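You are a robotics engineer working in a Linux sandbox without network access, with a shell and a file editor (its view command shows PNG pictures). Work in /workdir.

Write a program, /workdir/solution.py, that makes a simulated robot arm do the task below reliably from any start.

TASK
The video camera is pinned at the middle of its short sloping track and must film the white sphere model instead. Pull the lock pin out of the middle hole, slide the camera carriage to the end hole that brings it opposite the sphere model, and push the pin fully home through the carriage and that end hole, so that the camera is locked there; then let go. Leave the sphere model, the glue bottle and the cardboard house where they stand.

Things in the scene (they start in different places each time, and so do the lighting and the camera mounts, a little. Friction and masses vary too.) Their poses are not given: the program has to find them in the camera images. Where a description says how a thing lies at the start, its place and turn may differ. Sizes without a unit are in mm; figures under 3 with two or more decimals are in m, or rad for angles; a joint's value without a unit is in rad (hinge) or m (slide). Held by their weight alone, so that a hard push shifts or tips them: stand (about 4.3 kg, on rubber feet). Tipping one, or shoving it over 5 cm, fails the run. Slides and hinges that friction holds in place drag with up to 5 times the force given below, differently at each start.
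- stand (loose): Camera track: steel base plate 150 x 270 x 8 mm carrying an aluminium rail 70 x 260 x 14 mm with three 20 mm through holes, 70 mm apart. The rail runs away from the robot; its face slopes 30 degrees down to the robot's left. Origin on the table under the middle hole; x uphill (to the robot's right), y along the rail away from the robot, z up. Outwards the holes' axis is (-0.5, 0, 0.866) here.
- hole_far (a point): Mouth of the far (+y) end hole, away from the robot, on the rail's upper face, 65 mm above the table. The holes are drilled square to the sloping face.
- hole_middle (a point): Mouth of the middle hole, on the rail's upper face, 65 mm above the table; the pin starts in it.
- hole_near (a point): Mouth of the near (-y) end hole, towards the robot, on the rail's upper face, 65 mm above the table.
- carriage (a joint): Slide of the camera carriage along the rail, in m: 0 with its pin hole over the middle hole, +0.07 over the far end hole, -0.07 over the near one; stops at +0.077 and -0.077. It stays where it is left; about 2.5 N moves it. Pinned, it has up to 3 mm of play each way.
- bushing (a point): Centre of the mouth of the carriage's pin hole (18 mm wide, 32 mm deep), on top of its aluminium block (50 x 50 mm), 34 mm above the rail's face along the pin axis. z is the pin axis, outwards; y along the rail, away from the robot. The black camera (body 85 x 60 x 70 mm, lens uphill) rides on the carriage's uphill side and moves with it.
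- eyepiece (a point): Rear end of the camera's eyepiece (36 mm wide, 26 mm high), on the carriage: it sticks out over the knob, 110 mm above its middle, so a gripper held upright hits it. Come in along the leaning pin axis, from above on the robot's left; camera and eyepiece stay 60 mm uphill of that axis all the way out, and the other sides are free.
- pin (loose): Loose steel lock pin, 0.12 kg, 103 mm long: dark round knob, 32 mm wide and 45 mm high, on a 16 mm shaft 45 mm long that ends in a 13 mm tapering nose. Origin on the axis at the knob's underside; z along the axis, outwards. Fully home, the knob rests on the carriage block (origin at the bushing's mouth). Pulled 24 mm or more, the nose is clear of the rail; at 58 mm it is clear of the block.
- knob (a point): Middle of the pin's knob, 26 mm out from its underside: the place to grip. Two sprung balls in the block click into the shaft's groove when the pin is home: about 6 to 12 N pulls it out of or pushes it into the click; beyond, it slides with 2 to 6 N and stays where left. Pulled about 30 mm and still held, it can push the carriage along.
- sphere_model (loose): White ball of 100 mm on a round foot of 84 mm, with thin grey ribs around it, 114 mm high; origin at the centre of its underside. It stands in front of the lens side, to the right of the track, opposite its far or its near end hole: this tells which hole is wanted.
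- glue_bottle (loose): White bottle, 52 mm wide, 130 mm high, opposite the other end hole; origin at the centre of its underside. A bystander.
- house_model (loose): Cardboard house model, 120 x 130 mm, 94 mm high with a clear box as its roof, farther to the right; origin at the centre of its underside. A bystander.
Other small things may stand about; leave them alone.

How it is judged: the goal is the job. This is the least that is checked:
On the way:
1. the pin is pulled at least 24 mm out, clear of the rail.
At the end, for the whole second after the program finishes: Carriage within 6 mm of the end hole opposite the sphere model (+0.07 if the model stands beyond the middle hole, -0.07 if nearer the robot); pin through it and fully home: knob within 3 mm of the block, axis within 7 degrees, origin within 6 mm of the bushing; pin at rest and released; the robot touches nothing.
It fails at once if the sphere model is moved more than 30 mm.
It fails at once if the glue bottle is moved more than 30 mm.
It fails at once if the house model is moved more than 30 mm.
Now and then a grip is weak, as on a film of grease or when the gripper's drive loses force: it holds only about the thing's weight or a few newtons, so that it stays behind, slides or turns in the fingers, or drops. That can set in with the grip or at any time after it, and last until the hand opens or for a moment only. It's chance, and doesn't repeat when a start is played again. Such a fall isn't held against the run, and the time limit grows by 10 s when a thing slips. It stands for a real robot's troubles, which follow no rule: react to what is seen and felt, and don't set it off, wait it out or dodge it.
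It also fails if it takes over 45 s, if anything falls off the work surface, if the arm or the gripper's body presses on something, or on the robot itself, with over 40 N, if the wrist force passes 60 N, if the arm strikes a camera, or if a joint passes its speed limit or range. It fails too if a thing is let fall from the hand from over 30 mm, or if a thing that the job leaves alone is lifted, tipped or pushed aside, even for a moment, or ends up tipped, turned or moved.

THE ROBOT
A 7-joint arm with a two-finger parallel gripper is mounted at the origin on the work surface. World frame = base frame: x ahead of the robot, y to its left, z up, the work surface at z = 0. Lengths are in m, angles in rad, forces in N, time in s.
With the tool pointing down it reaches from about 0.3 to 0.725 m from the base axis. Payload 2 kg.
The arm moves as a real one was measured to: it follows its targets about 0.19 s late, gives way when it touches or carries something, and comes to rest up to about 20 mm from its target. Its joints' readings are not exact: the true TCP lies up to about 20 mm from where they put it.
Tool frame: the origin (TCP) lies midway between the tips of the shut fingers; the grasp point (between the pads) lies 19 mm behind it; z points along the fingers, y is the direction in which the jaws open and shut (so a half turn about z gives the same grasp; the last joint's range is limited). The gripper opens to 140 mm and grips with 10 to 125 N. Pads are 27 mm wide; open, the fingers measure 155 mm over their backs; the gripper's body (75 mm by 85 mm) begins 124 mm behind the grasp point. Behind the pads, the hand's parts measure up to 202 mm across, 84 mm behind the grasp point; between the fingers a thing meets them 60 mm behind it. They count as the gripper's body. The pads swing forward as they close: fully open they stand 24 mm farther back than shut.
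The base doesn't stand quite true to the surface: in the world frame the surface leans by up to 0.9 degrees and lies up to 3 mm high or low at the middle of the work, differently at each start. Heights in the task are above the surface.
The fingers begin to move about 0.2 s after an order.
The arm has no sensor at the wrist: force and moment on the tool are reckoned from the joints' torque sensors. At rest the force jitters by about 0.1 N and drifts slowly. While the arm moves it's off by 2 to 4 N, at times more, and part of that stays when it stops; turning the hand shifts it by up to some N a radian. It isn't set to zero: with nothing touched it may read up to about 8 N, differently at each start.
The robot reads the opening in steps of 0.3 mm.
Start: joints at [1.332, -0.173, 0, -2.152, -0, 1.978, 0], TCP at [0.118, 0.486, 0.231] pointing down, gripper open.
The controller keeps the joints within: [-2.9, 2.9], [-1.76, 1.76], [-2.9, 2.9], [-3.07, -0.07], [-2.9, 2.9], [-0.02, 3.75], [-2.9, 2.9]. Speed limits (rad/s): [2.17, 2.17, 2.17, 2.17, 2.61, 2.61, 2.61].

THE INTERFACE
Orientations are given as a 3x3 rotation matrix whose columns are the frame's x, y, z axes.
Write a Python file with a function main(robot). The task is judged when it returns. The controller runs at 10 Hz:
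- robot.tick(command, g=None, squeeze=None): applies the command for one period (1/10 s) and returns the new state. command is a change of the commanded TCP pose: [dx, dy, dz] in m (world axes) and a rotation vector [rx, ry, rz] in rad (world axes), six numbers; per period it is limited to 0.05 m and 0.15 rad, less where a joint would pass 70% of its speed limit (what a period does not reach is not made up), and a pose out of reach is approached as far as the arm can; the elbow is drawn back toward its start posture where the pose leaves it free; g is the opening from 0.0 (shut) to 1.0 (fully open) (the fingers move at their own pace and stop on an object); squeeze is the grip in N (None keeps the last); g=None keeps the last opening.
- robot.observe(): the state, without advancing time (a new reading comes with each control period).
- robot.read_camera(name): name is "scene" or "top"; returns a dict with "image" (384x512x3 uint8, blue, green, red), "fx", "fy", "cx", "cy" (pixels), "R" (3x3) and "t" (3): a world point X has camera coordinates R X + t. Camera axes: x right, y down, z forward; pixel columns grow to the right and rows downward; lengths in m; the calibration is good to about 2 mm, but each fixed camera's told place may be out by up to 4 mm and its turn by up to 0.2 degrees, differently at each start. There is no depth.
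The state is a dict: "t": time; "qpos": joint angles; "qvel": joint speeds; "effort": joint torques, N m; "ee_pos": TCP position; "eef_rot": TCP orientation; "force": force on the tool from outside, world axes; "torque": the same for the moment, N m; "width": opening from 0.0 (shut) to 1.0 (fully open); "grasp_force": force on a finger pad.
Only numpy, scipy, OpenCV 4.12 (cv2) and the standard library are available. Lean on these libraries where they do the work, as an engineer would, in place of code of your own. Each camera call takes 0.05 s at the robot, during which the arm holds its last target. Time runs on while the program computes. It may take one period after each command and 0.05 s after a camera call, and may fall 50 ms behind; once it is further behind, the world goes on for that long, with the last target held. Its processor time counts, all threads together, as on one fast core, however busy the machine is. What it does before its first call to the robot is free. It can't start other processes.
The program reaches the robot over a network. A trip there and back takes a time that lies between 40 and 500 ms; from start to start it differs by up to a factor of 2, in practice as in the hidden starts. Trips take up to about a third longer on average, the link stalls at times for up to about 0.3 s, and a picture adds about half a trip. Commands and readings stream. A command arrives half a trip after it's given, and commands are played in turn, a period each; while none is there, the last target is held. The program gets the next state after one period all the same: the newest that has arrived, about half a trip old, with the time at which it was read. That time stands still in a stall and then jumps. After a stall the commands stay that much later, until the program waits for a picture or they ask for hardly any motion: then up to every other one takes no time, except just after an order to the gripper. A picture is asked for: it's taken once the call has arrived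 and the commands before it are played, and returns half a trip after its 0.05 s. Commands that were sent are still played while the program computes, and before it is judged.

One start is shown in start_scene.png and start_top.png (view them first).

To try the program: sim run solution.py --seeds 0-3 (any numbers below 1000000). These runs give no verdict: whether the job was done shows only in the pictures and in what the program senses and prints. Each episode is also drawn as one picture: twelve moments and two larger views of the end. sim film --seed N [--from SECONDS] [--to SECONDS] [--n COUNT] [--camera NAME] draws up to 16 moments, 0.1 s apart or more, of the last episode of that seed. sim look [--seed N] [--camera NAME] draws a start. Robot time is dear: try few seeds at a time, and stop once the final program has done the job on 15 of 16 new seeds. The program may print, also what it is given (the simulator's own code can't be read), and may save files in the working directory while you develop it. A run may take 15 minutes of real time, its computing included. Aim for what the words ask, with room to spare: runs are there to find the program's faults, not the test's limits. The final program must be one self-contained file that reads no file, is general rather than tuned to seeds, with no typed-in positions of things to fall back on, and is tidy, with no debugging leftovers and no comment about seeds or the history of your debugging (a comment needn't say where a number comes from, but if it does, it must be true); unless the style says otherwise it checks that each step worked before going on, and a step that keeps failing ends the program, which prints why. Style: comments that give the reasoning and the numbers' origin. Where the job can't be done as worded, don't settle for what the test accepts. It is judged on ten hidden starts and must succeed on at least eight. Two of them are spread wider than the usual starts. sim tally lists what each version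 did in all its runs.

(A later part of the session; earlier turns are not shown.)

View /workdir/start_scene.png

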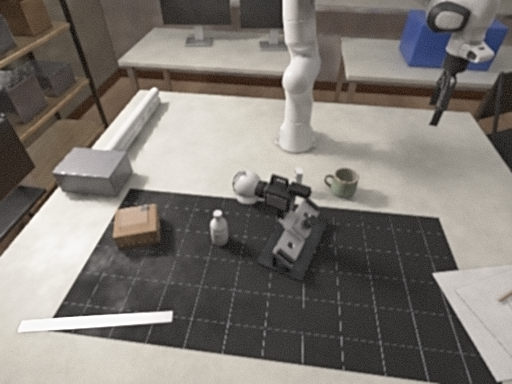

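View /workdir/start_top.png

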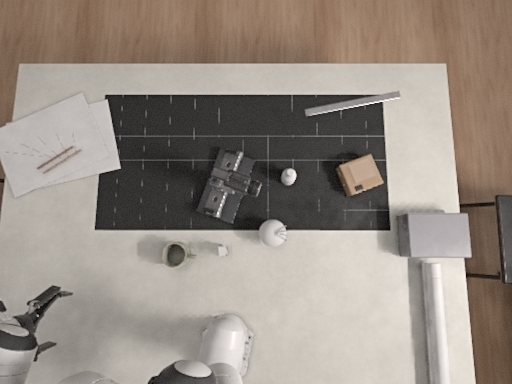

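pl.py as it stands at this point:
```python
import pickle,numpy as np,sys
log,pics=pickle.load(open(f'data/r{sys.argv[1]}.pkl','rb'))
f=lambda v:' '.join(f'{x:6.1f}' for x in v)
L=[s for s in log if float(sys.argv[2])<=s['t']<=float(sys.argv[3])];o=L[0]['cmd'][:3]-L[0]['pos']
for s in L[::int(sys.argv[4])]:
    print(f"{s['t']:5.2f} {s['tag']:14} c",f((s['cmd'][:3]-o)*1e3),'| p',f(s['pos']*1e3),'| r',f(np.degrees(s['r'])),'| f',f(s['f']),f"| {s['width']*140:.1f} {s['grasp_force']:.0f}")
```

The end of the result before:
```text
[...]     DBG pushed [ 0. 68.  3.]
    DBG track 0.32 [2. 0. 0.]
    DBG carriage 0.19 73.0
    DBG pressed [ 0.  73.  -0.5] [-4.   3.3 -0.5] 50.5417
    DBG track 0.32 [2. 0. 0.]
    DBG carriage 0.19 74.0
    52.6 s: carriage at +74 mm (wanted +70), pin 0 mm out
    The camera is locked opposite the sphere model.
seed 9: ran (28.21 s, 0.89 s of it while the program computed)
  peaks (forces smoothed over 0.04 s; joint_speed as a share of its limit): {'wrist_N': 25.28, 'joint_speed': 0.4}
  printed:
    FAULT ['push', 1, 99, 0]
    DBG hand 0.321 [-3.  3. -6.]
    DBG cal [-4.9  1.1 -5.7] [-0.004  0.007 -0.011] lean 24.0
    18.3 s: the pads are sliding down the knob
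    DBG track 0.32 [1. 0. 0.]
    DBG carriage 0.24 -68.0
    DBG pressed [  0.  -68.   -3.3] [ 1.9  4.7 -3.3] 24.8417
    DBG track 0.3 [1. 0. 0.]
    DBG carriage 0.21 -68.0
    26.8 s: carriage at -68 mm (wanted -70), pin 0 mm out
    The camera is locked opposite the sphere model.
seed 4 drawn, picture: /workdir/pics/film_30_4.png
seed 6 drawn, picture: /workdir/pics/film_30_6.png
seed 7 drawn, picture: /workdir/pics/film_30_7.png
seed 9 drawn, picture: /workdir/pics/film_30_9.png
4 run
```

```bash
cd /workdir; python3 pl.py 7 9.5 24 1 | cut -c1-16,46-; python3 pl.py 7 34 44 3 | cut -c1-16,46-
```

```bash
cd /workdir; python3 pl.py 6 13.5 18 1;python3 pl.py 6 18 45 3
```

```text
 9.50 grip       p    0.6   -2.4   63.4 | r   -0.0    0.1    0.1 | f   -0.2   -0.9   -0.1 | 56.0 0
 9.60 grip       p    0.1   -1.8   63.6 | r   -0.0    0.1    0.1 | f   -0.4   -1.0    0.8 | 56.0 0
 9.70 grip       p   -0.2   -1.1   63.8 | r    0.0    0.1    0.1 | f   -0.1   -0.6    0.7 | 56.0 0
 9.80 set_jaws   p   -0.5   -0.6   63.9 | r    0.0    0.1    0.1 | f    0.9    0.3   -0.1 | 56.0 0
 9.90 set_jaws   p   -0.6   -0.3   64.0 | r    0.1    0.1    0.1 | f    0.9    0.4   -0.3 | 56.0 0
10.00 set_jaws   p   -0.7   -0.2   63.9 | r    0.1    0.1    0.1 | f    0.8    0.6   -0.1 | 56.0 0
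10.10 set_jaws   p   -0.7   -0.2   64.0 | r    0.1    0.1    0.1 | f    0.7    0.5    0.0 | 43.9 0
10.20 set_jaws   p   -1.5    0.2   65.0 | r    0.2    0.2    0.1 | f    0.4    0.5   -1.2 | 27.1 118
10.30 set_jaws   p   -1.6    0.3   64.7 | r    0.2    0.2    0.1 | f    0.2    0.6   -1.7 | 27.1 118
10.40 pull       p   -1.6    0.3   64.7 | r    0.2    0.2    0.1 | f    0.3    0.5   -0.9 | 27.1 118
10.50 pull       p   -1.6    0.4   64.7 | r    0.2    0.2    0.1 | f    0.4    0.3   -0.6 | 27.1 118
10.60 pull       p   -1.9    0.5   65.0 | r    0.2    0.3    0.1 | f    0.3    0.3   -1.1 | 27.1 118
10.70 pull       p   -2.0    0.6   65.1 | r    0.2    0.3    0.1 | f    0.6    0.6   -1.9 | 30.7 24
10.80 relax      p   -2.2    1.2   66.0 | r    0.3    0.3    0.1 | f    1.4    0.5   -2.1 | 31.0 22
10.90 relax      p   -2.1    2.3   67.5 | r    0.4    0.4    0.0 | f    1.6    0.6   -1.8 | 31.0 21
11.00 relax      p   -1.9    3.0   68.4 | r    0.4    0.5   -0.0 | f    0.6    0.7   -1.5 | 31.0 21
11.10 relax      p   -1.8    3.1   67.4 | r    0.4    0.4   -0.0 | f    0.2    0.2   -0.2 | 31.0 21
11.20 relax      p   -1.9    3.1   67.4 | r    0.4    0.3    0.0 | f    0.9    0.1    0.7 | 31.0 21
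11.30 set_jaws   p   -2.0    3.1   67.4 | r    0.4    0.3    0.0 | f    1.2    0.1    0.6 | 31.0 21
11.37 set_jaws   p   -2.0    3.1   67.4 | r    0.4    0.3    0.0 | f    1.3    0.1    0.6 | 31.0 21
11.37 set_jaws   p   -2.0    3.1   67.4 | r    0.4    0.3    0.0 | f    1.3    0.2    0.6 | 31.0 21
11.37 set_jaws   p   -2.0    3.1   67.4 | r    0.4    0.3    0.0 | f    1.3    0.2    0.6 | 31.0 21
11.70 set_jaws   p   -2.4    2.9   66.5 | r    0.3    0.3    0.1 | f    0.9    0.9    0.1 | 56.0 0
11.80 grip       p   -2.6    2.7   66.0 | r    0.3    0.2    0.1 | f    0.5    1.6   -0.4 | 56.0 0
11.90 grip       p   -2.8    2.6   65.8 | r    0.3    0.2    0.1 | f    0.1    1.3   -0.6 | 56.0 0
11.93 set_jaws   p   -2.8    2.6   65.8 | r    0.3    0.2    0.1 | f   -0.9    0.3   -0.8 | 56.0 0
12.10 set_jaws   p   -2.8    2.5   65.7 | r    0.3    0.2    0.1 | f   -0.7    0.5   -0.9 | 56.0 0
12.20 set_jaws   p   -2.8    2.5   65.7 | r    0.3    0.2    0.1 | f   -0.7    0.7   -1.0 | 56.0 0
12.30 set_jaws   p   -2.8    2.5   65.7 | r    0.3    0.2    0.1 | f   -0.7    0.9   -1.0 | 56.0 0
12.40 set_jaws   p   -2.9    2.5   65.7 | r    0.3    0.2    0.1 | f   -0.1    0.4    0.3 | 33.7 2
12.50 set_jaws   p   -2.2    3.8   66.3 | r    0.4    0.2    0.1 | f    0.1   -0.3    0.9 | 27.1 118
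12.60 set_jaws   p   -2.3    3.7   66.4 | r    0.4    0.2    0.1 | f   -0.3   -0.1    0.1 | 27.1 118
12.70 pull       p   -2.1    3.9   66.3 | r    0.4    0.2    0.1 | f   -0.5    0.0   -0.2 | 30.4 36
12.80 relax      p   -2.0    3.9   65.6 | r    0.4    0.1    0.1 | f   -0.8    0.3    0.2 | 31.9 3
12.90 relax      p   -2.0    3.9   65.6 | r    0.4    0.1    0.1 | f   -1.1    0.5    0.5 | 31.9 3
13.00 relax      p   -2.2    3.9   65.9 | r    0.4    0.2    0.1 | f   -0.9    0.3    0.2 | 31.9 3
13.10 relax      p   -2.0    4.1   65.9 | r    0.4    0.2    0.1 | f   -0.7   -0.1    0.2 | 31.9 3
13.20 relax      p   -2.0    4.2   65.9 | r    0.4    0.2    0.1 | f   -0.7   -0.2    0.5 | 31.9 3
13.30 set_jaws   p   -2.0    4.2   65.9 | r    0.4    0.2    0.1 | f   -0.6    0.0    0.6 | 31.9 3
13.40 set_jaws   p   -2.0    4.2   65.9 | r    0.4    0.2    0.1 | f   -0.6    0.0    0.6 | 31.9 3
13.50 set_jaws   p   -2.0    4.2   65.9 | r    0.4    0.2    0.1 | f   -0.6    0.1    0.6 | 31.9 3
13.60 set_jaws   p   -2.0    4.2   65.9 | r    0.4    0.2    0.1 | f   -0.6    0.1    0.6 | 31.9 3
13.70 set_jaws   p   -2.1    4.1   65.9 | r    0.4    0.2    0.1 | f   -0.7    0.0    0.4 | 53.9 0
13.80 set_jaws   p   -2.3    4.0   66.0 | r    0.4    0.2    0.1 | f   -0.7   -0.0    0.3 | 56.0 0
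13.90 grip       p   -2.4    3.9   66.0 | r    0.4    0.2    0.1 | f   -0.6   -0.0    0.3 | 56.0 0
14.00 grip       p   -2.4    3.9   66.0 | r    0.4    0.2    0.1 | f   -0.7   -0.0    0.2 | 56.0 0
14.10 grip       p   -2.4    3.9   66.0 | r    0.4    0.2    0.1 | f   -0.8    0.1    0.0 | 56.0 0
14.20 grip       p   -2.4    3.9   66.0 | r    0.4    0.2    0.1 | f   -0.6    0.1   -0.1 | 56.0 0
14.30 grip       p   -2.3    4.0   65.9 | r    0.4    0.2    0.1 | f   -0.3   -0.1   -0.1 | 56.0 0
14.40 grip       p   -2.3    4.0   65.9 | r    0.4    0.2    0.1 | f   -0.2   -0.0   -0.2 | 56.0 0
14.50 grip       p   -2.3    4.0   65.9 | r    0.4    0.2    0.1 | f   -0.2    0.0   -0.4 | 56.0 0
14.60 grip       p   -2.3    4.0   65.8 | r    0.4    0.2    0.1 | f   -0.2   -0.1   -0.5 | 56.0 0
14.70 grip       p   -2.3    4.0   65.8 | r    0.4    0.2    0.1 | f   -0.3   -0.0   -0.7 | 56.0 0
14.80 grip       p   -2.4    3.9   65.8 | r    0.4    0.2    0.1 | f   -0.2    0.0   -0.8 | 56.0 0
14.90 grip       p   -2.4    3.9   65.8 | r    0.4    0.2    0.1 | f   -0.0    0.1   -0.8 | 56.0 0
15.00 grip       p   -2.4    3.9   65.8 | r    0.4    0.2    0.1 | f   -0.0    0.3   -1.0 | 56.0 0
15.10 grip       p   -2.4    3.9   65.8 | r    0.4    0.2    0.1 | f   -0.1    0.4   -1.0 | 56.0 0
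15.20 grip       p   -2.4    3.9   65.8 | r    0.4    0.2    0.1 | f   -0.1    0.4   -1.0 | 56.0 0
15.30 grip       p   -2.5    3.9   65.7 | r    0.4    0.2    0.1 | f   -0.0    0.5   -1.1 | 56.0 0
15.40 grip       p   -2.5    3.9   65.7 | r    0.4    0.2    0.1 | f    0.1    0.5   -1.1 | 56.0 0
15.50 grip       p   -2.5    3.8   65.7 | r    0.4    0.2    0.1 | f    0.1    0.4   -1.1 | 56.0 0
15.60 grip       p   -2.5    3.8   65.6 | r    0.4    0.2    0.1 | f    0.2    0.2   -0.9 | 56.0 0
15.70 grip       p   -2.5    3.6   65.4 | r    0.3    0.2    0.1 | f    0.4    0.2   -0.8 | 56.0 0
15.80 grip       p   -2.5    3.4   65.0 | r    0.3    0.2    0.1 | f    0.0   -0.1   -0.7 | 56.0 0
15.90 grip       p   -2.5    3.1   64.6 | r    0.3    0.2    0.1 | f   -0.7   -0.5   -0.3 | 56.0 0
16.00 grip       p   -2.5    2.8   64.2 | r    0.3    0.2    0.1 | f   -0.8   -0.1    0.0 | 56.0 0
16.10 grip       p   -2.5    2.6   63.9 | r    0.2    0.1    0.1 | f   -0.4    0.1   -0.0 | 56.0 0
16.20 set_jaws   p   -2.5    2.4   63.6 | r    0.2    0.1    0.1 | f   -0.3   -0.1    0.1 | 56.0 0
16.30 set_jaws   p   -2.4    2.3   63.5 | r    0.2    0.1    0.1 | f   -0.7   -0.1   -0.0 | 56.0 0
16.40 set_jaws   p   -2.4    2.2   63.5 | r    0.2    0.1    0.1 | f   -0.6    0.1    0.0 | 56.0 0
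16.50 set_jaws   p   -2.4    2.2   63.5 | r    0.2    0.1    0.1 | f   -0.6    0.2   -0.0 | 56.0 0
16.60 set_jaws   p   -2.5    2.2   63.5 | r    0.2    0.1    0.1 | f   -0.7    0.0   -0.0 | 33.7 0
16.70 set_jaws   p   -2.0    2.0   64.2 | r    0.2    0.1    0.1 | f   -1.0    0.4   -0.7 | 27.4 118
16.80 set_jaws   p   -2.0    1.9   64.1 | r    0.2    0.1    0.1 | f   -0.9    1.0   -0.6 | 27.4 118
16.90 pull       p   -2.0    1.8   64.0 | r    0.2    0.1    0.1 | f   -0.8    1.1   -0.5 | 30.4 36
17.00 relax      p   -1.9    1.6   63.5 | r    0.1    0.1    0.1 | f   -0.5    1.0   -1.1 | 31.9 3
17.10 relax      p   -1.9    1.6   63.5 | r    0.1    0.1    0.1 | f   -0.0    0.8   -1.0 | 31.9 3
17.20 relax      p   -2.0    1.5   63.6 | r    0.1    0.1    0.1 | f   -0.1    0.8   -1.1 | 31.9 3
17.30 relax      p   -2.0    1.5   63.5 | r    0.1    0.1    0.1 | f   -0.1    0.8   -0.9 | 31.9 3
17.40 relax      p   -2.0    1.5   63.5 | r    0.1    0.1    0.1 | f   -0.0    0.8   -0.6 | 31.9 3
17.50 set_jaws   p   -2.0    1.5   63.5 | r    0.1    0.1    0.1 | f    0.0    0.8   -0.6 | 31.9 3
17.60 set_jaws   p   -2.0    1.5   63.5 | r    0.1    0.1    0.1 | f   -0.0    0.8   -0.5 | 31.9 3
17.70 set_jaws   p   -2.0    1.5   63.5 | r    0.1    0.1    0.1 | f   -0.1    0.8   -0.5 | 31.9 3
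17.80 set_jaws   p   -2.0    1.5   63.5 | r    0.1    0.1    0.1 | f   -0.1    0.8   -0.6 | 31.9 3
17.90 set_jaws   p   -2.0    1.4   63.4 | r    0.1    0.1    0.1 | f   -0.4    0.6   -0.5 | 53.9 0
18.00 set_jaws   p   -2.0    1.3   63.4 | r    0.1    0.1    0.1 | f   -0.5    0.4   -0.4 | 56.0 0
18.10 grip       p   -2.1    1.3   63.4 | r    0.1    0.1    0.1 | f   -0.2    0.4   -0.3 | 56.0 0
18.20 grip       p   -2.1    1.3   63.4 | r    0.1    0.1    0.1 | f   -0.1    0.3   -0.3 | 56.0 0
18.30 set_jaws   p   -2.1    1.3   63.4 | r    0.1    0.1    0.1 | f    0.1   -0.2    0.1 | 56.0 0
18.40 set_jaws   p   -2.1    1.3   63.3 | r    0.1    0.1    0.1 | f    0.2   -0.2    0.2 | 56.0 0
18.50 set_jaws   p   -2.1    1.3   63.3 | r    0.1    0.1    0.1 | f    0.3   -0.2    0.1 | 56.0 0
18.60 set_jaws   p   -2.1    1.3   63.3 | r    0.1    0.1    0.1 | f    0.3   -0.2    0.1 | 56.0 0
18.70 set_jaws   p   -2.1    1.2   63.3 | r    0.1    0.1    0.1 | f    0.4   -0.3    0.1 | 33.7 0
18.80 set_jaws   p   -1.9    1.2   63.9 | r    0.1    0.1    0.1 | f   -0.2    0.1    0.7 | 27.4 118
18.90 set_jaws   p   -1.9    1.2   63.9 | r    0.1    0.1    0.1 | f   -0.5    0.4    1.0 | 27.4 118
19.00 pull       p   -1.9    1.2   63.9 | r    0.1    0.1    0.1 | f   -0.2    0.2    0.4 | 27.4 118
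19.10 pull       p   -1.9    1.2   63.9 | r    0.1    0.1    0.1 | f   -0.0    0.3    0.0 | 27.4 118
19.20 pull       p   -1.9    1.2   63.9 | r    0.1    0.1    0.1 | f    0.0    0.4    0.0 | 27.4 118
19.30 pull       p   -1.9    0.9   63.9 | r    0.1    0.0    0.1 | f   -0.3    0.7    0.3 | 27.4 118
19.40 pull       p   -2.1    0.4   64.0 | r    0.1   -0.0    0.1 | f   -0.4    0.6    0.4 | 27.4 118
19.50 pull       p   -2.1   -0.1   64.1 | r    0.0   -0.1    0.1 | f   -0.6    0.4   -0.7 | 27.4 118
19.60 pull       p   -2.0   -0.2   65.0 | r    0.0   -0.2    0.1 | f   -1.2   -0.3   -1.7 | 27.4 118
19.70 pull       p   -2.0   -0.3   66.3 | r    0.1   -0.3    0.0 | f   -1.5    0.0   -3.0 | 27.4 118
19.80 pull       p   -1.9   -0.3   66.7 | r    0.1   -0.3    0.0 | f   -2.2    1.0   -5.1 | 27.4 118
19.90 pull       p   -2.0   -0.2   67.0 | r    0.1   -0.3    0.0 | f   -2.6    0.8   -6.3 | 27.4 118
20.00 pull       p   -2.0   -0.2   67.3 | r    0.1   -0.3    0.0 | f   -2.3    0.5   -7.2 | 27.4 118
20.10 pull       p   -2.0   -0.2   67.6 | r    0.1   -0.3   -0.0 | f   -2.3    0.8   -8.1 | 27.4 118
20.20 pull       p   -1.9   -0.1   68.1 | r    0.0   -0.2   -0.1 | f   -2.1    0.8   -8.1 | 27.4 118
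20.30 pull       p   -2.0    0.1   70.9 | r    0.0   -0.2   -0.3 | f   -1.5   -0.4   -6.2 | 27.4 118
20.40 pull       p   -1.9    0.2   76.8 | r    0.1   -0.2   -0.6 | f   -0.7   -1.7   -4.0 | 27.4 118
20.50 pull       p   -1.7    0.4   82.4 | r    0.2   -0.0   -0.8 | f    0.0   -1.7   -3.2 | 27.4 118
20.60 pull       p   -1.3    0.9   86.8 | r    0.3    0.1   -1.0 | f    0.1   -1.3   -3.2 | 27.4 118
20.70 pull       p   -0.9    1.9   90.6 | r    0.3    0.3   -1.3 | f    0.0   -1.3   -3.7 | 27.4 118
20.80 pull       p   -0.6    2.0   93.7 | r    0.2    0.4   -1.5 | f   -0.6   -0.8   -3.8 | 27.4 118
20.90 relax      p   -0.6    2.2   96.4 | r    0.1    0.4   -1.5 | f   -1.1   -0.5   -3.3 | 27.4 118
21.00 relax      p   -0.6    2.3   97.4 | r    0.1    0.3   -1.3 | f   -0.5   -1.4   -2.5 | 27.4 118
21.10 relax      p   -0.7    2.3   97.5 | r    0.1    0.3   -1.2 | f    0.1   -2.2   -2.4 | 27.4 118
21.20 relax      p   -0.6    2.1   97.1 | r    0.1    0.3   -1.3 | f    0.7   -1.8   -0.5 | 27.4 118
21.30 relax      p   -0.6    1.9   96.8 | r    0.0    0.3   -1.4 | f    0.8   -0.9    1.3 | 27.4 118
21.40 slide      p   -0.6    1.9   96.8 | r    0.0    0.4   -1.5 | f    0.5   -0.4    0.9 | 27.4 118
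21.50 slide      p   -0.6    1.9   96.8 | r    0.0    0.4   -1.5 | f    0.5   -0.2    0.9 | 27.4 118
21.60 slide      p   -0.6    1.9   96.8 | r    0.0    0.4   -1.5 | f    0.4   -0.2    1.0 | 27.4 118
21.70 slide      p   -0.5    1.9   96.7 | r    0.0    0.4   -1.5 | f    0.2   -0.3    1.1 | 27.4 118
21.80 slide      p   -0.2    2.1   96.6 | r    0.0    0.4   -1.5 | f   -0.4   -0.5    1.3 | 27.4 118
21.90 slide      p    0.2    2.3   96.0 | r   -0.0    0.3   -1.6 | f   -1.4   -0.7    1.7 | 27.4 119
22.00 slide      p    0.2    2.5   95.3 | r   -0.1    0.3   -1.6 | f   -2.4   -1.2    2.0 | 27.4 119
22.10 slide      p    0.1    3.1   94.7 | r   -0.1    0.3   -1.6 | f   -2.8   -3.2    2.3 | 27.4 119
22.20 slide      p   -0.1    3.4   93.9 | r   -0.1    0.2   -1.6 | f   -2.5   -6.0    2.9 | 27.4 119
22.30 slide      p   -0.3    3.8   92.9 | r   -0.3    0.1   -1.4 | f   -1.2   -7.6    3.4 | 27.4 119
22.40 slide      p   -0.4    4.5   92.0 | r   -0.6    0.1   -1.2 | f   -0.0   -8.6    4.3 | 27.4 119
22.50 slide      p   -0.4    5.0   91.3 | r   -0.8    0.1   -1.1 | f    0.4  -10.3    5.0 | 27.4 119
22.60 slide      p   -0.3    5.3   91.3 | r   -0.8    0.1   -1.0 | f    0.3  -11.8    4.6 | 27.4 119
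22.70 slide      p   -0.3    6.1   91.3 | r   -0.8    0.1   -1.0 | f   -0.4  -12.3    4.1 | 27.4 119
22.80 slide      p   -0.3    8.4   91.3 | r   -0.8    0.1   -1.0 | f   -0.1  -12.3    3.9 | 27.4 119
22.90 slide      p    0.0   15.0   91.4 | r   -0.6    0.2   -1.1 | f    0.2   -8.0    1.7 | 31.6 5
23.00 relax      p    0.5   24.4   91.1 | r   -0.3    0.2   -1.3 | f   -0.9   -5.6    0.7 | 31.6 5
23.10 relax      p   -0.1   28.2   91.0 | r   -0.2    0.1   -1.3 | f   -0.2   -8.2    1.7 | 31.6 5
23.20 relax      p   -0.0   30.9   91.0 | r   -0.2    0.0   -1.3 | f    0.4   -8.4    1.3 | 31.6 5
23.30 relax      p   -0.1   31.3   90.9 | r   -0.1   -0.0   -1.3 | f   -0.0   -7.9    0.9 | 31.6 5
23.40 relax      p   -0.4   30.4   91.0 | r   -0.2   -0.1   -1.3 | f    0.2   -6.1    1.0 | 31.6 5
23.50 relax      p   -1.0   27.7   91.4 | r   -0.2   -0.2   -1.2 | f    0.3   -2.6    0.9 | 31.6 5
23.60 relax      p   -1.3   24.3   91.7 | r   -0.3   -0.2   -1.2 | f   -0.0    0.1    0.5 | 31.6 5
23.70 set_jaws   p   -1.2   22.6   91.6 | r   -0.3   -0.2   -1.2 | f   -0.4    1.2    0.6 | 31.6 5
23.80 set_jaws   p   -1.0   22.2   91.6 | r   -0.3   -0.2   -1.2 | f   -0.6    2.0    0.9 | 31.6 5
23.90 set_jaws   p   -1.0   22.2   91.6 | r   -0.3   -0.2   -1.2 | f   -0.9    2.3    1.0 | 31.6 5
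24.00 set_jaws   p   -1.0   22.2   91.6 | r   -0.3   -0.2   -1.2 | f   -1.0    2.1    0.8 | 31.6 5
34.08 grip       p    4.5   -7.8   68.0 | r   -0.3    0.0   -0.0 | f   -0.4    1.1    0.1 | 56.0 0
34.38 grip       p    1.3   -7.2   64.7 | r   -0.2   -0.0    0.1 | f    0.0    0.8   -0.3 | 56.0 0
34.67 grip       p    1.1   -5.9   63.9 | r   -0.1    0.1    0.1 | f   -0.0    0.8   -0.3 | 56.0 0
34.98 grip       p    1.0   -4.4   63.3 | r   -0.1    0.1    0.1 | f    0.2    0.3   -0.6 | 56.0 0
35.27 grip       p    0.0   -2.2   63.8 | r    0.0    0.1   -0.0 | f    0.9    1.0   -0.9 | 56.0 0
35.58 set_jaws   p   -0.4   -1.5   63.9 | r    0.0    0.1   -0.0 | f    0.5    0.4    0.5 | 56.0 0
35.88 set_jaws   p   -1.2   -1.0   64.8 | r    0.1    0.2   -0.0 | f    1.3   -5.9    3.2 | 26.2 118
36.17 pull       p   -1.2   -1.0   64.8 | r    0.1    0.2   -0.0 | f    1.1   -5.7    3.0 | 26.2 118
36.48 pull       p   -1.2   -1.0   65.1 | r    0.1    0.2   -0.0 | f    0.3   -4.5   -1.0 | 26.2 118
36.77 pull       p   -1.1   -1.0   66.2 | r    0.1    0.2   -0.1 | f   -0.9   -3.3   -4.7 | 26.2 117
37.08 pull       p   -1.2   -0.7   67.1 | r   -0.1    0.1   -0.4 | f   -0.8   -2.7   -8.5 | 26.2 118
37.38 pull       p   -1.3   -0.4   68.7 | r   -0.2    0.1   -0.6 | f   -0.9   -1.7   -9.8 | 26.2 118
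37.67 pull       p   -1.6    0.7   84.1 | r    0.3   -0.3   -1.1 | f    1.1   -4.0   -5.4 | 26.2 118
37.98 pull       p   -1.2    2.0   96.8 | r    0.1   -0.3   -0.8 | f    1.0   -3.4   -4.1 | 26.2 118
38.27 relax      p   -0.9    2.2   99.2 | r    0.1   -0.3   -0.6 | f    1.1   -4.5   -0.8 | 26.2 118
38.58 slide      p   -0.9    2.2   99.0 | r    0.1   -0.3   -0.6 | f    1.7   -5.1    3.2 | 26.2 119
38.88 slide      p   -0.6    2.4   98.9 | r    0.1   -0.3   -0.6 | f    0.9   -5.4    3.7 | 26.2 118
39.17 slide      p   -0.5    3.6   98.5 | r    0.0   -0.2   -0.8 | f    1.1   -9.8    6.7 | 26.2 118
39.48 slide      p   -0.1    6.2   98.0 | r   -0.1   -0.1   -1.1 | f    0.7  -12.3    5.4 | 26.2 118
39.77 slide      p    0.2   16.0   97.9 | r   -0.1   -0.0   -1.3 | f    0.9  -11.9    6.9 | 26.2 118
40.08 slide      p    0.6   28.5   96.3 | r   -0.1    0.0   -0.8 | f    0.8  -12.1    5.9 | 26.2 119
40.38 slide      p    0.6   39.9   94.3 | r   -0.2   -0.1   -0.6 | f    1.0  -11.9    6.0 | 26.2 119
40.67 slide      p    0.8   52.2   94.1 | r   -0.3   -0.2   -0.6 | f    1.7  -11.6    4.9 | 26.2 119
40.98 slide      p    0.9   63.3   94.1 | r   -0.2   -0.2   -0.7 | f    2.3  -12.1    5.2 | 26.2 119
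41.27 slide      p    0.9   69.6   94.1 | r   -0.2   -0.3   -0.8 | f    2.9  -11.3    4.9 | 26.2 119
41.58 relax      p    0.9   70.1   94.1 | r   -0.2   -0.2   -0.8 | f    3.2  -12.1    5.6 | 26.2 119
41.88 relax      p    0.8   69.3   94.0 | r   -0.2   -0.4   -0.8 | f    1.1   -6.6    1.5 | 26.2 119
42.17 push       p    0.8   69.3   93.9 | r   -0.2   -0.4   -0.8 | f    1.1   -6.6    1.7 | 26.2 118
42.48 push       p    0.8   68.7   88.7 | r   -0.4   -0.5   -0.6 | f    0.7   -5.8    4.0 | 26.2 119
42.77 push       p    0.4   67.8   76.2 | r   -0.6   -0.5   -0.2 | f    1.0   -5.7    5.1 | 26.2 119
43.08 push       p    0.1   68.1   68.9 | r   -0.6   -0.3   -0.2 | f    4.1  -10.4   13.1 | 26.2 119
43.36 push       p    0.1   68.3   68.5 | r   -0.2   -0.2   -0.3 | f    4.0  -11.5   17.9 | 26.2 120
43.67 push       p    0.2   68.1   68.0 | r   -0.2   -0.2   -0.3 | f    3.5  -11.3   19.2 | 26.2 120
43.98 relax      p    0.3   68.0   67.7 | r   -0.1    0.0   -0.2 | f    3.9  -11.4   22.7 | 26.2 120
```

```text
13.55 slide          c    0.3   -5.2   95.1 | p    0.3   -5.2   95.1 | r    0.8   -0.1   -0.3 | f    1.6   11.4   -5.1 | 26.8 120
13.65 slide          c    0.2   -9.2   95.4 | p    0.2   -6.5   95.1 | r    0.8   -0.1   -0.3 | f    2.4   11.7   -4.9 | 26.8 120
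13.75 slide          c    0.2  -13.2   96.6 | p    0.2   -8.4   95.1 | r    0.8   -0.1   -0.1 | f    2.3   11.8   -4.5 | 26.8 120
13.85 slide          c    0.1  -17.2   96.7 | p   -0.0  -11.2   95.3 | r    0.7   -0.0    0.0 | f    2.4    9.5   -2.7 | 31.3 120
13.95 slide          c    0.6  -21.2   99.3 | p   -1.5  -20.5   94.3 | r    0.2   -0.1    0.3 | f    3.1    5.5   -1.6 | 31.9 120
14.06 slide          c    1.8  -25.2  103.2 | p   -0.8  -26.1   94.0 | r    0.1   -0.2    0.5 | f    2.2    7.1   -3.2 | 31.9 120
14.15 slide          c    1.1  -29.2   99.5 | p   -0.5  -28.0   94.6 | r    0.2   -0.1    0.6 | f    1.4    9.5   -4.1 | 31.9 120
14.25 slide          c    0.4  -33.2   97.0 | p   -0.6  -30.9   95.6 | r    0.2    0.0    0.5 | f    1.6   10.7   -5.6 | 26.8 120
14.35 slide          c    0.3  -37.2   96.7 | p   -0.4  -34.2   96.8 | r    0.3    0.2    0.4 | f    1.4   11.8   -6.2 | 26.5 120
14.46 slide          c    0.4  -41.2   97.3 | p   -0.3  -37.4   97.3 | r    0.4    0.4    0.4 | f    1.7   10.7   -4.9 | 26.5 119
14.56 slide          c    1.4  -45.2  101.8 | p   -0.4  -39.4   97.4 | r    0.3    0.4    0.4 | f    2.5   10.4   -4.2 | 26.5 119
14.65 slide          c    1.4  -49.2  101.2 | p   -0.5  -41.4   97.4 | r    0.3    0.3    0.3 | f    3.0   11.3   -3.9 | 26.5 119
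14.75 slide          c    1.0  -53.2   98.4 | p   -0.7  -44.6   97.6 | r    0.2    0.2    0.3 | f    3.3   11.8   -4.2 | 26.5 119
14.85 slide          c    0.9  -57.2   97.1 | p   -0.9  -49.0   98.7 | r    0.3    0.3    0.2 | f    3.4   11.0   -4.0 | 26.5 119
14.95 slide          c    1.1  -60.3   97.5 | p   -0.5  -53.0  102.4 | r    0.5    0.3    0.1 | f    3.6   10.6   -2.5 | 26.5 119
15.05 slide          c    1.5  -61.9   97.8 | p   -0.7  -55.5  107.5 | r    0.9    0.5    0.2 | f    3.7   11.1   -1.3 | 26.5 119
15.15 relax          c    1.3  -45.7  100.5 | p   -0.7  -57.9  109.6 | r    1.1    0.5    0.2 | f    3.0   11.5   -0.6 | 26.5 119
15.25 relax          c    1.0  -29.5  103.1 | p   -0.8  -60.6  109.8 | r    1.1    0.5    0.2 | f    2.9   11.7    0.3 | 26.5 119
15.35 relax          c    0.8  -13.4  105.8 | p   -0.7  -62.7  109.9 | r    1.1    0.6    0.2 | f    2.9   11.1    0.1 | 26.5 119
15.45 relax          c    0.8  -13.4  105.8 | p   -0.3  -62.2  110.1 | r    1.3    0.5    0.2 | f    1.4    9.6   -0.5 | 26.5 119
15.55 relax          c    0.8  -13.4  105.8 | p   -0.1  -60.8  110.3 | r    1.4    0.7    0.2 | f    0.2    5.6   -0.1 | 26.5 119
15.65 relax          c    0.8  -13.4  105.8 | p    0.1  -59.4  108.7 | r    1.4    0.8    0.1 | f    0.2    1.4    0.3 | 26.5 119
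15.75 relax          c    0.8  -13.4  105.8 | p   -0.0  -58.6  106.0 | r    1.2    0.9    0.1 | f   -0.7    0.9   -0.1 | 26.5 120
15.85 slide          c    0.7  -11.7  102.8 | p    0.3  -58.0  104.5 | r    1.1    0.8    0.1 | f   -1.0    2.1   -0.7 | 26.5 120
15.95 slide          c    0.2  -10.6   99.8 | p    0.3  -57.9  104.3 | r    1.1    0.8    0.0 | f   -0.3    2.4   -0.9 | 26.5 119
16.05 slide          c    0.2  -10.6   97.6 | p    0.3  -57.8  104.2 | r    1.1    0.8    0.0 | f    0.0    1.8   -0.7 | 26.5 119
16.16 slide          c    0.3  -11.0   96.5 | p    0.3  -57.1  103.3 | r    1.0    0.8   -0.0 | f    1.1    0.6    0.5 | 26.5 120
16.25 slide          c    0.9  -12.7   96.4 | p    0.1  -56.0  102.7 | r    1.0    0.7   -0.0 | f    2.8   -1.4    3.0 | 26.5 120
16.35 slide          c    1.8  -14.6   95.2 | p    0.0  -55.8  102.6 | r    1.0    0.7   -0.1 | f    3.5   -3.1    4.4 | 26.5 120
16.46 slide          c    1.6  -14.0   93.1 | p    0.1  -55.8  102.5 | r    1.0    0.7   -0.1 | f    3.5   -3.4    4.6 | 26.5 120
16.55 slide          c    0.9  -12.3   91.0 | p    0.2  -55.9  102.5 | r    0.9    0.7   -0.1 | f    2.8   -3.1    4.8 | 26.5 120
16.65 slide          c    0.5  -11.7   89.4 | p    0.1  -55.9  102.4 | r    0.9    0.6   -0.1 | f    2.1   -2.8    5.0 | 26.5 120
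16.76 slide          c    0.7  -12.2   88.6 | p   -0.2  -55.6  102.1 | r    0.8    0.4   -0.1 | f    2.5   -3.0    5.5 | 26.5 120
16.85 slide          c    1.5  -14.0   87.7 | p   -0.5  -55.4  101.4 | r    0.7    0.3   -0.1 | f    3.4   -3.5    5.6 | 26.5 120
16.95 slide          c    1.8  -14.2   86.7 | p   -0.9  -55.5   99.6 | r    0.6    0.2   -0.0 | f    3.4   -3.0    5.6 | 26.5 120
17.05 slide          c    1.7  -13.1   85.9 | p   -0.8  -54.9   98.7 | r    0.5    0.1   -0.1 | f    2.7   -2.6    6.0 | 26.5 120
17.05 slide          c    1.7  -13.2   85.2 | p   -0.8  -54.9   98.7 | r    0.5    0.1   -0.1 | f    2.3   -2.7    6.2 | 26.5 120
17.26 slide          c    1.7  -13.2   85.2 | p   -0.8  -54.6   98.4 | r    0.5    0.1   -0.1 | f    1.9   -3.5    6.8 | 26.5 120
17.35 slide          c    2.3  -14.9   84.2 | p   -0.8  -54.6   98.3 | r    0.5    0.1   -0.1 | f    1.4   -4.1    7.4 | 26.5 120
17.46 slide          c    2.7  -15.6   83.2 | p   -0.8  -54.6   98.3 | r    0.5    0.0   -0.1 | f    1.4   -4.1    7.6 | 26.5 120
17.55 slide          c    2.6  -15.0   82.3 | p   -0.8  -54.6   98.3 | r    0.5    0.0   -0.1 | f    1.4   -4.1    7.7 | 26.5 120
17.65 slide          c    2.6  -14.7   81.6 | p   -0.8  -54.6   98.2 | r    0.4    0.0   -0.1 | f    1.1   -4.0    7.5 | 26.5 120
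17.75 slide          c    2.4  -14.2   81.2 | p   -0.8  -54.6   98.1 | r    0.4    0.0   -0.1 | f    1.0   -3.9    7.6 | 26.5 120
17.85 slide          c    2.7  -15.1   80.6 | p   -0.8  -54.5   98.0 | r    0.4    0.0   -0.1 | f    1.1   -3.9    7.9 | 26.5 120
17.95 slide          c    3.2  -16.2   79.8 | p   -0.8  -54.5   97.9 | r    0.4   -0.0   -0.1 | f    1.1   -3.9    8.1 | 26.5 120
18.05 slide          c   -0.8  -54.5   97.8 | p   -0.8  -54.5   97.8 | r    0.4   -0.0   -0.1 | f    1.3   -4.0    8.2 | 26.5 120
18.36 slide          c   -0.8  -54.2   96.0 | p   -0.8  -54.5   97.7 | r    0.3   -0.0   -0.1 | f    1.5   -3.9    8.7 | 26.5 121
18.66 slide          c    0.0  -55.8   94.0 | p   -0.8  -54.5   97.5 | r    0.3   -0.0   -0.1 | f    1.7   -3.8    9.6 | 26.5 121
18.95 slide          c    0.1  -55.7   92.3 | p   -0.7  -54.5   97.3 | r    0.3    0.0   -0.2 | f    1.7   -3.7    9.7 | 26.5 121
19.25 slide          c    0.7  -57.1   90.6 | p   -0.6  -54.5   97.1 | r    0.2    0.0   -0.2 | f    1.3   -3.5   10.6 | 26.5 121
19.55 slide          c    0.8  -57.3   89.1 | p   -0.6  -54.5   96.9 | r    0.2    0.0   -0.3 | f    1.4   -3.0   10.9 | 26.5 121
19.85 slide          c    1.3  -58.3   87.6 | p   -0.6  -54.5   96.8 | r    0.2    0.0   -0.3 | f    1.6   -3.0   11.5 | 26.5 121
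20.15 slide          c    1.5  -58.9   86.1 | p   -0.5  -54.5   96.7 | r    0.2    0.0   -0.3 | f    1.2   -3.1   12.3 | 26.5 121
20.45 slide          c    1.8  -59.7   84.7 | p   -0.5  -54.5   96.6 | r    0.2    0.0   -0.3 | f    1.4   -3.2   12.7 | 26.5 121
20.75 slide          c    2.0  -60.4   83.3 | p   -0.4  -54.5   96.5 | r    0.1    0.0   -0.3 | f    1.5   -3.1   13.1 | 26.5 121
21.05 slide          c    2.2  -60.8   82.1 | p   -0.4  -54.5   96.4 | r    0.1    0.0   -0.3 | f    1.4   -2.9   13.2 | 26.5 121
21.36 slide          c    2.3  -61.3   80.8 | p   -0.4  -54.5   96.3 | r    0.1    0.0   -0.2 | f    1.2   -2.6   13.2 | 26.5 121
21.65 slide          c    2.6  -62.2   79.7 | p   -0.3  -54.5   96.2 | r    0.1   -0.0   -0.2 | f    1.1   -2.8   13.9 | 26.5 121
21.96 slide          c    2.7  -62.6   78.5 | p   -0.3  -54.5   96.1 | r    0.1   -0.1   -0.1 | f    0.9   -2.7   14.3 | 26.5 121
22.25 slide          c    2.9  -63.3   77.4 | p   -0.3  -54.5   96.0 | r    0.1   -0.1   -0.0 | f    0.7   -2.9   14.9 | 26.5 121
22.56 slide          c    2.9  -63.8   76.3 | p   -0.2  -54.6   95.9 | r    0.1   -0.1   -0.0 | f    0.5   -3.1   15.1 | 26.5 121
22.85 slide          c    2.9  -64.2   75.3 | p   -0.2  -54.6   95.8 | r    0.1   -0.1   -0.0 | f   -0.1   -2.9   14.9 | 26.5 121
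23.15 relax          c   -2.8  -50.7  112.9 | p   -0.2  -54.4   95.7 | r    0.0   -0.1   -0.0 | f    0.3   -3.3   15.5 | 26.5 121
23.45 relax          c   -2.8  -50.7  112.9 | p   -0.6  -54.1   96.4 | r    0.1   -0.0    0.0 | f    2.2   -2.4    7.5 | 26.5 120
23.75 set_jaws       c   -2.8  -50.7  112.9 | p   -0.6  -54.0   96.5 | r    0.1    0.1   -0.1 | f    2.3   -1.8    3.6 | 26.5 120
24.05 set_jaws       c   -2.8  -50.7  112.9 | p   -0.6  -53.9   96.3 | r    0.1    0.1   -0.2 | f    1.8   -0.8    1.6 | 38.2 0
24.35 withdraw       c   -3.6  -57.3  129.7 | p   -0.5  -53.9   95.9 | r    0.1    0.1   -0.2 | f    1.3    0.2   -0.3 | 56.0 0
24.65 withdraw       c   -5.0  -69.0  159.7 | p   -1.9  -54.3   96.8 | r    0.2    0.1   -0.1 | f    1.7    0.6   -0.9 | 56.0 0
24.95 withdraw       c   -0.8  -77.5  175.2 | p   -9.8  -58.7  123.5 | r    1.3    0.8   -0.1 | f    0.4    0.3   -0.8 | 56.0 0
25.25 withdraw       c    1.4  -80.9  173.9 | p   -7.4  -67.0  145.1 | r    1.4    1.0   -1.0 | f    0.2   -0.3   -0.2 | 56.0 0
26.18 press          c    1.6  -74.9  173.5 | p   -2.4  -74.2  151.5 | r    0.5    0.3   -1.0 | f   -0.2    0.5   -0.6 | 56.0 0
26.48 press          c    3.2  -45.3  169.1 | p   -2.0  -73.4  152.3 | r    0.5    0.2   -0.7 | f    0.0   -0.1   -1.1 | 21.1 0
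26.79 press          c    1.0  -32.9  164.8 | p    5.7  -53.7  152.4 | r    0.1   -0.3   -0.4 | f   -0.0   -0.5    0.8 | 0.0 0
27.08 press          c   -3.1  -26.6  164.5 | p    5.7  -39.3  145.7 | r   -0.7   -0.7   -0.6 | f    0.5    0.2   -0.5 | 0.0 0
27.38 press          c   -2.7  -23.9  164.7 | p    0.4  -33.0  144.6 | r   -0.6   -0.6   -0.2 | f    0.3    0.3    0.3 | 0.0 0
27.68 press          c   -3.1  -22.6  158.9 | p    0.3  -29.4  145.3 | r   -0.3   -0.2   -0.1 | f   -0.5   -0.5   -0.2 | 0.0 0
27.98 press          c   -3.1  -22.5  142.4 | p   -0.3  -27.2  143.8 | r   -0.2    0.1   -0.1 | f    0.0   -1.0    0.1 | 0.0 0
28.28 press          c   -1.3  -24.7  125.9 | p   -3.0  -23.7  131.6 | r   -0.5    0.4    0.3 | f   -0.7   -0.0    2.2 | 0.0 2
28.58 press          c   -0.2  -29.6  109.4 | p   -2.1  -19.1  126.2 | r    0.5    0.0    1.1 | f    0.5    0.7    7.2 | 0.0 4
28.88 press          c    3.3  -38.7   92.9 | p   -3.4  -15.7  125.2 | r    1.6   -0.0    1.5 | f    1.5    0.8   13.8 | 0.0 7
29.18 press          c    5.2  -46.4   76.4 | p   -3.5  -15.0  124.5 | r    1.8    0.3    0.9 | f    1.7    1.2   18.8 | 0.0 10
29.48 press          c    6.2  -49.5   70.9 | p   -3.6  -13.5  123.7 | r    2.2    0.5    0.5 | f    1.4    1.7   26.0 | 0.0 13
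29.78 relax          c   -1.5  -23.5  114.0 | p   -3.6  -13.2  123.8 | r    2.3    0.7    0.5 | f    0.9    2.7   25.8 | 0.0 12
30.08 relax          c   -6.6   -6.1  142.8 | p   -3.7  -12.5  125.3 | r    2.4    0.8    0.4 | f    0.7    0.1   12.8 | 0.0 5
30.39 relax          c   -6.6   -6.1  142.8 | p   -2.9  -11.1  126.2 | r    2.5    0.8    0.6 | f    0.9   -0.2    0.8 | 0.0 1
30.69 press          c   -4.2  -19.2  160.9 | p   -3.0  -11.0  126.5 | r    2.5    0.8    0.6 | f    0.5   -0.5    0.3 | 0.0 0
30.98 press          c   -2.5  -23.0  164.7 | p   -4.3  -13.5  135.0 | r    1.3    1.2    0.6 | f   -0.1   -0.3   -0.1 | 0.0 0
31.28 press          c    0.4  -31.2  170.0 | p   -4.3  -16.9  141.2 | r    0.8    0.6    0.4 | f   -0.1   -0.0   -0.3 | 0.0 0
32.14 approach       c    0.8  -31.5  170.5 | p   -3.3  -23.2  146.2 | r    0.1    0.0    0.0 | f   -0.3   -0.6   -0.7 | 0.0 0
32.43 approach       c    3.2  -54.5  159.0 | p   -3.2  -23.3  146.2 | r    0.1    0.0    0.0 | f   -0.2   -0.4   -0.5 | 9.9 0
32.73 approach       c    4.1  -60.3  156.3 | p   -3.0  -35.7  139.8 | r   -0.4   -0.5    0.8 | f   -0.5    0.4    1.0 | 56.0 0
33.03 approach       c    4.5  -64.8  153.3 | p    0.8  -48.1  136.0 | r   -0.7   -0.8    1.3 | f   -0.0    0.4   -0.3 | 56.0 0
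33.34 grip           c    3.5  -55.9  134.3 | p    3.4  -55.5  132.4 | r   -0.9   -0.6    0.7 | f    0.5    0.9    0.8 | 56.0 0
33.63 grip           c    2.4  -44.3  117.0 | p    2.2  -58.2  121.0 | r   -1.0   -0.2    0.2 | f    0.3    0.1    1.0 | 56.0 0
33.93 grip           c    0.0  -34.7  106.6 | p    4.6  -48.9  103.6 | r   -0.3    0.1    0.0 | f    0.9    0.3    1.5 | 56.0 0
34.23 grip           c   -1.5  -31.4  105.3 | p    2.5  -41.8   88.5 | r   -0.4    0.1    0.1 | f   -0.2    0.9    0.3 | 56.0 0
34.54 grip           c   -1.2  -26.8  105.6 | p   -0.1  -40.6   86.0 | r   -0.2    0.1    0.2 | f   -0.2    0.5    1.1 | 56.0 0
34.83 grip           c   -1.7  -24.8  105.0 | p    0.8  -37.2   86.6 | r   -0.0    0.1    0.0 | f   -0.2   -1.3    0.1 | 56.0 0
35.13 grip           c   -1.9  -23.9  105.0 | p    0.2  -34.8   86.0 | r   -0.0    0.1   -0.0 | f    0.3   -0.7   -0.1 | 56.0 0
35.43 set_jaws       c   -1.9  -23.9  105.0 | p   -0.3  -33.5   85.6 | r   -0.0    0.0   -0.0 | f   -0.6    0.1    0.4 | 56.0 0
35.73 set_jaws       c   -1.9  -23.9  105.0 | p   -1.0  -32.5   86.7 | r    0.1    0.2   -0.0 | f   -0.3   -0.4    1.7 | 26.8 117
36.03 pull           c   -1.3  -25.3  111.0 | p   -0.9  -32.4   86.7 | r    0.1    0.2   -0.0 | f    0.7   -2.0    2.8 | 26.8 118
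36.34 pull           c   -2.2  -23.3  114.6 | p   -0.9  -32.3   86.9 | r    0.1    0.2   -0.0 | f    0.3   -2.4    0.8 | 26.8 117
36.63 pull           c   -1.9  -24.0  120.8 | p   -0.9  -32.2   87.0 | r    0.2    0.2   -0.0 | f    0.2   -2.5   -0.6 | 26.8 117
36.93 pull           c   -2.4  -22.9  124.8 | p   -0.7  -32.1   87.3 | r    0.1    0.2   -0.1 | f   -0.2   -2.6   -2.8 | 26.8 118
37.23 pull           c   -2.6  -23.1  129.7 | p   -0.7  -31.9   88.8 | r    0.1    0.2   -0.2 | f    0.0   -2.8   -4.2 | 26.8 117
37.53 pull           c   -2.8  -23.0  131.9 | p   -0.9  -31.6   92.4 | r    0.1    0.1   -0.4 | f    1.1   -2.3   -4.0 | 26.8 117
37.84 pull           c   -2.6  -24.1  133.0 | p   -0.9  -31.4   94.9 | r    0.1    0.1   -0.6 | f    0.7   -2.3   -4.0 | 26.8 118
38.13 relax          c   -2.8  -21.1  114.2 | p   -0.9  -31.2   96.6 | r    0.1    0.1   -0.8 | f    1.1   -1.1   -2.0 | 26.8 117
38.43 slide          c   -2.5  -25.1  116.0 | p   -0.9  -31.3   96.3 | r    0.0    0.1   -0.7 | f    1.3   -1.9    1.2 | 26.8 118
38.73 slide          c   -2.7  -37.1  114.1 | p   -0.9  -31.3   96.2 | r    0.0    0.1   -0.7 | f    1.4   -1.7    1.5 | 26.8 118
39.03 slide          c   -2.8  -49.1  113.6 | p   -1.4  -32.5   94.6 | r    0.1   -0.1   -0.5 | f    0.4    0.7    1.5 | 26.8 118
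39.33 slide          c   -2.4  -61.1  113.6 | p   -1.7  -35.3   93.2 | r    0.4   -0.4    0.1 | f    0.7    5.0   -1.1 | 26.8 118
39.63 slide          c   -2.5  -73.1  112.9 | p   -1.4  -37.3   93.4 | r    0.8   -0.2    0.3 | f    1.2   10.0   -4.4 | 26.8 118
39.93 slide          c   -2.5  -85.1  113.1 | p   -1.4  -41.9   93.5 | r    0.8   -0.1    0.3 | f    0.6   12.6   -3.9 | 26.8 118
40.23 slide          c   -2.1  -96.4  115.1 | p   -1.4  -50.6   93.5 | r    0.9    0.0    0.4 | f    1.0   11.9   -3.7 | 26.8 118
40.53 slide          c   -1.9 -101.3  115.7 | p   -1.4  -60.4   94.3 | r    0.9    0.1    0.4 | f    0.9   11.9   -4.9 | 26.8 118
40.84 slide          c   -1.7 -102.9  116.1 | p   -1.3  -67.5   95.6 | r    0.4    0.2    0.2 | f    0.5   11.6   -5.4 | 26.8 118
41.14 relax          c   -2.0  -88.3  116.4 | p   -1.4  -69.5   95.7 | r    0.2    0.1    0.1 | f    0.6   11.6   -5.9 | 26.8 118
41.43 relax          c   -3.1  -58.7  114.9 | p   -1.2  -69.7   95.7 | r    0.2    0.1    0.1 | f    0.5   11.1   -5.5 | 26.8 118
41.74 relax          c   -3.1  -58.7  114.9 | p   -1.1  -67.6   95.6 | r    0.4    0.2    0.1 | f    0.3    0.5    0.4 | 26.8 118
42.04 push           c   -2.8  -60.5  101.4 | p   -1.2  -67.7   95.5 | r    0.4    0.2    0.1 | f    0.2    0.7    0.9 | 26.8 118
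42.33 push           c   -2.1  -62.4   87.9 | p   -1.6  -66.9   90.4 | r    0.2   -0.1   -0.0 | f    0.2   -0.0    2.1 | 26.8 118
42.64 push           c   -2.0  -63.9   74.4 | p   -1.6  -66.4   77.6 | r   -0.2   -0.3   -0.2 | f    0.9    0.2    2.8 | 26.8 118
42.94 push           c    1.2  -71.4   60.9 | p   -2.1  -66.2   74.2 | r    0.3   -0.3   -0.3 | f    2.5   -5.8   13.8 | 26.8 119
43.24 push           c    0.7  -70.2   47.4 | p   -2.0  -67.4   73.4 | r    0.4   -0.3   -0.3 | f    1.9   -3.2   16.3 | 26.8 119
43.54 push           c    1.0  -70.2   33.9 | p   -1.5  -68.6   62.8 | r    0.4    0.1   -0.1 | f    1.7   -4.7   14.5 | 26.8 120
43.83 push           c    4.5  -78.8   24.9 | p   -1.5  -68.9   62.6 | r    1.1    0.2   -0.1 | f    3.6  -10.8   24.7 | 26.8 120
44.13 relax          c   -1.4  -63.6   67.6 | p   -1.5  -69.4   62.4 | r    1.4    0.2   -0.1 | f    3.9  -11.1   28.3 | 26.8 120
44.43 relax          c   -3.4  -58.5   81.8 | p   -1.8  -69.4   63.1 | r    1.4    0.2   -0.1 | f    2.2   -8.9   15.5 | 26.8 119
44.73 set_jaws       c   -3.4  -58.5   81.8 | p   -2.0  -69.4   63.3 | r    1.4    0.2   -0.0 | f    2.8   -7.3    8.2 | 26.8 118
```

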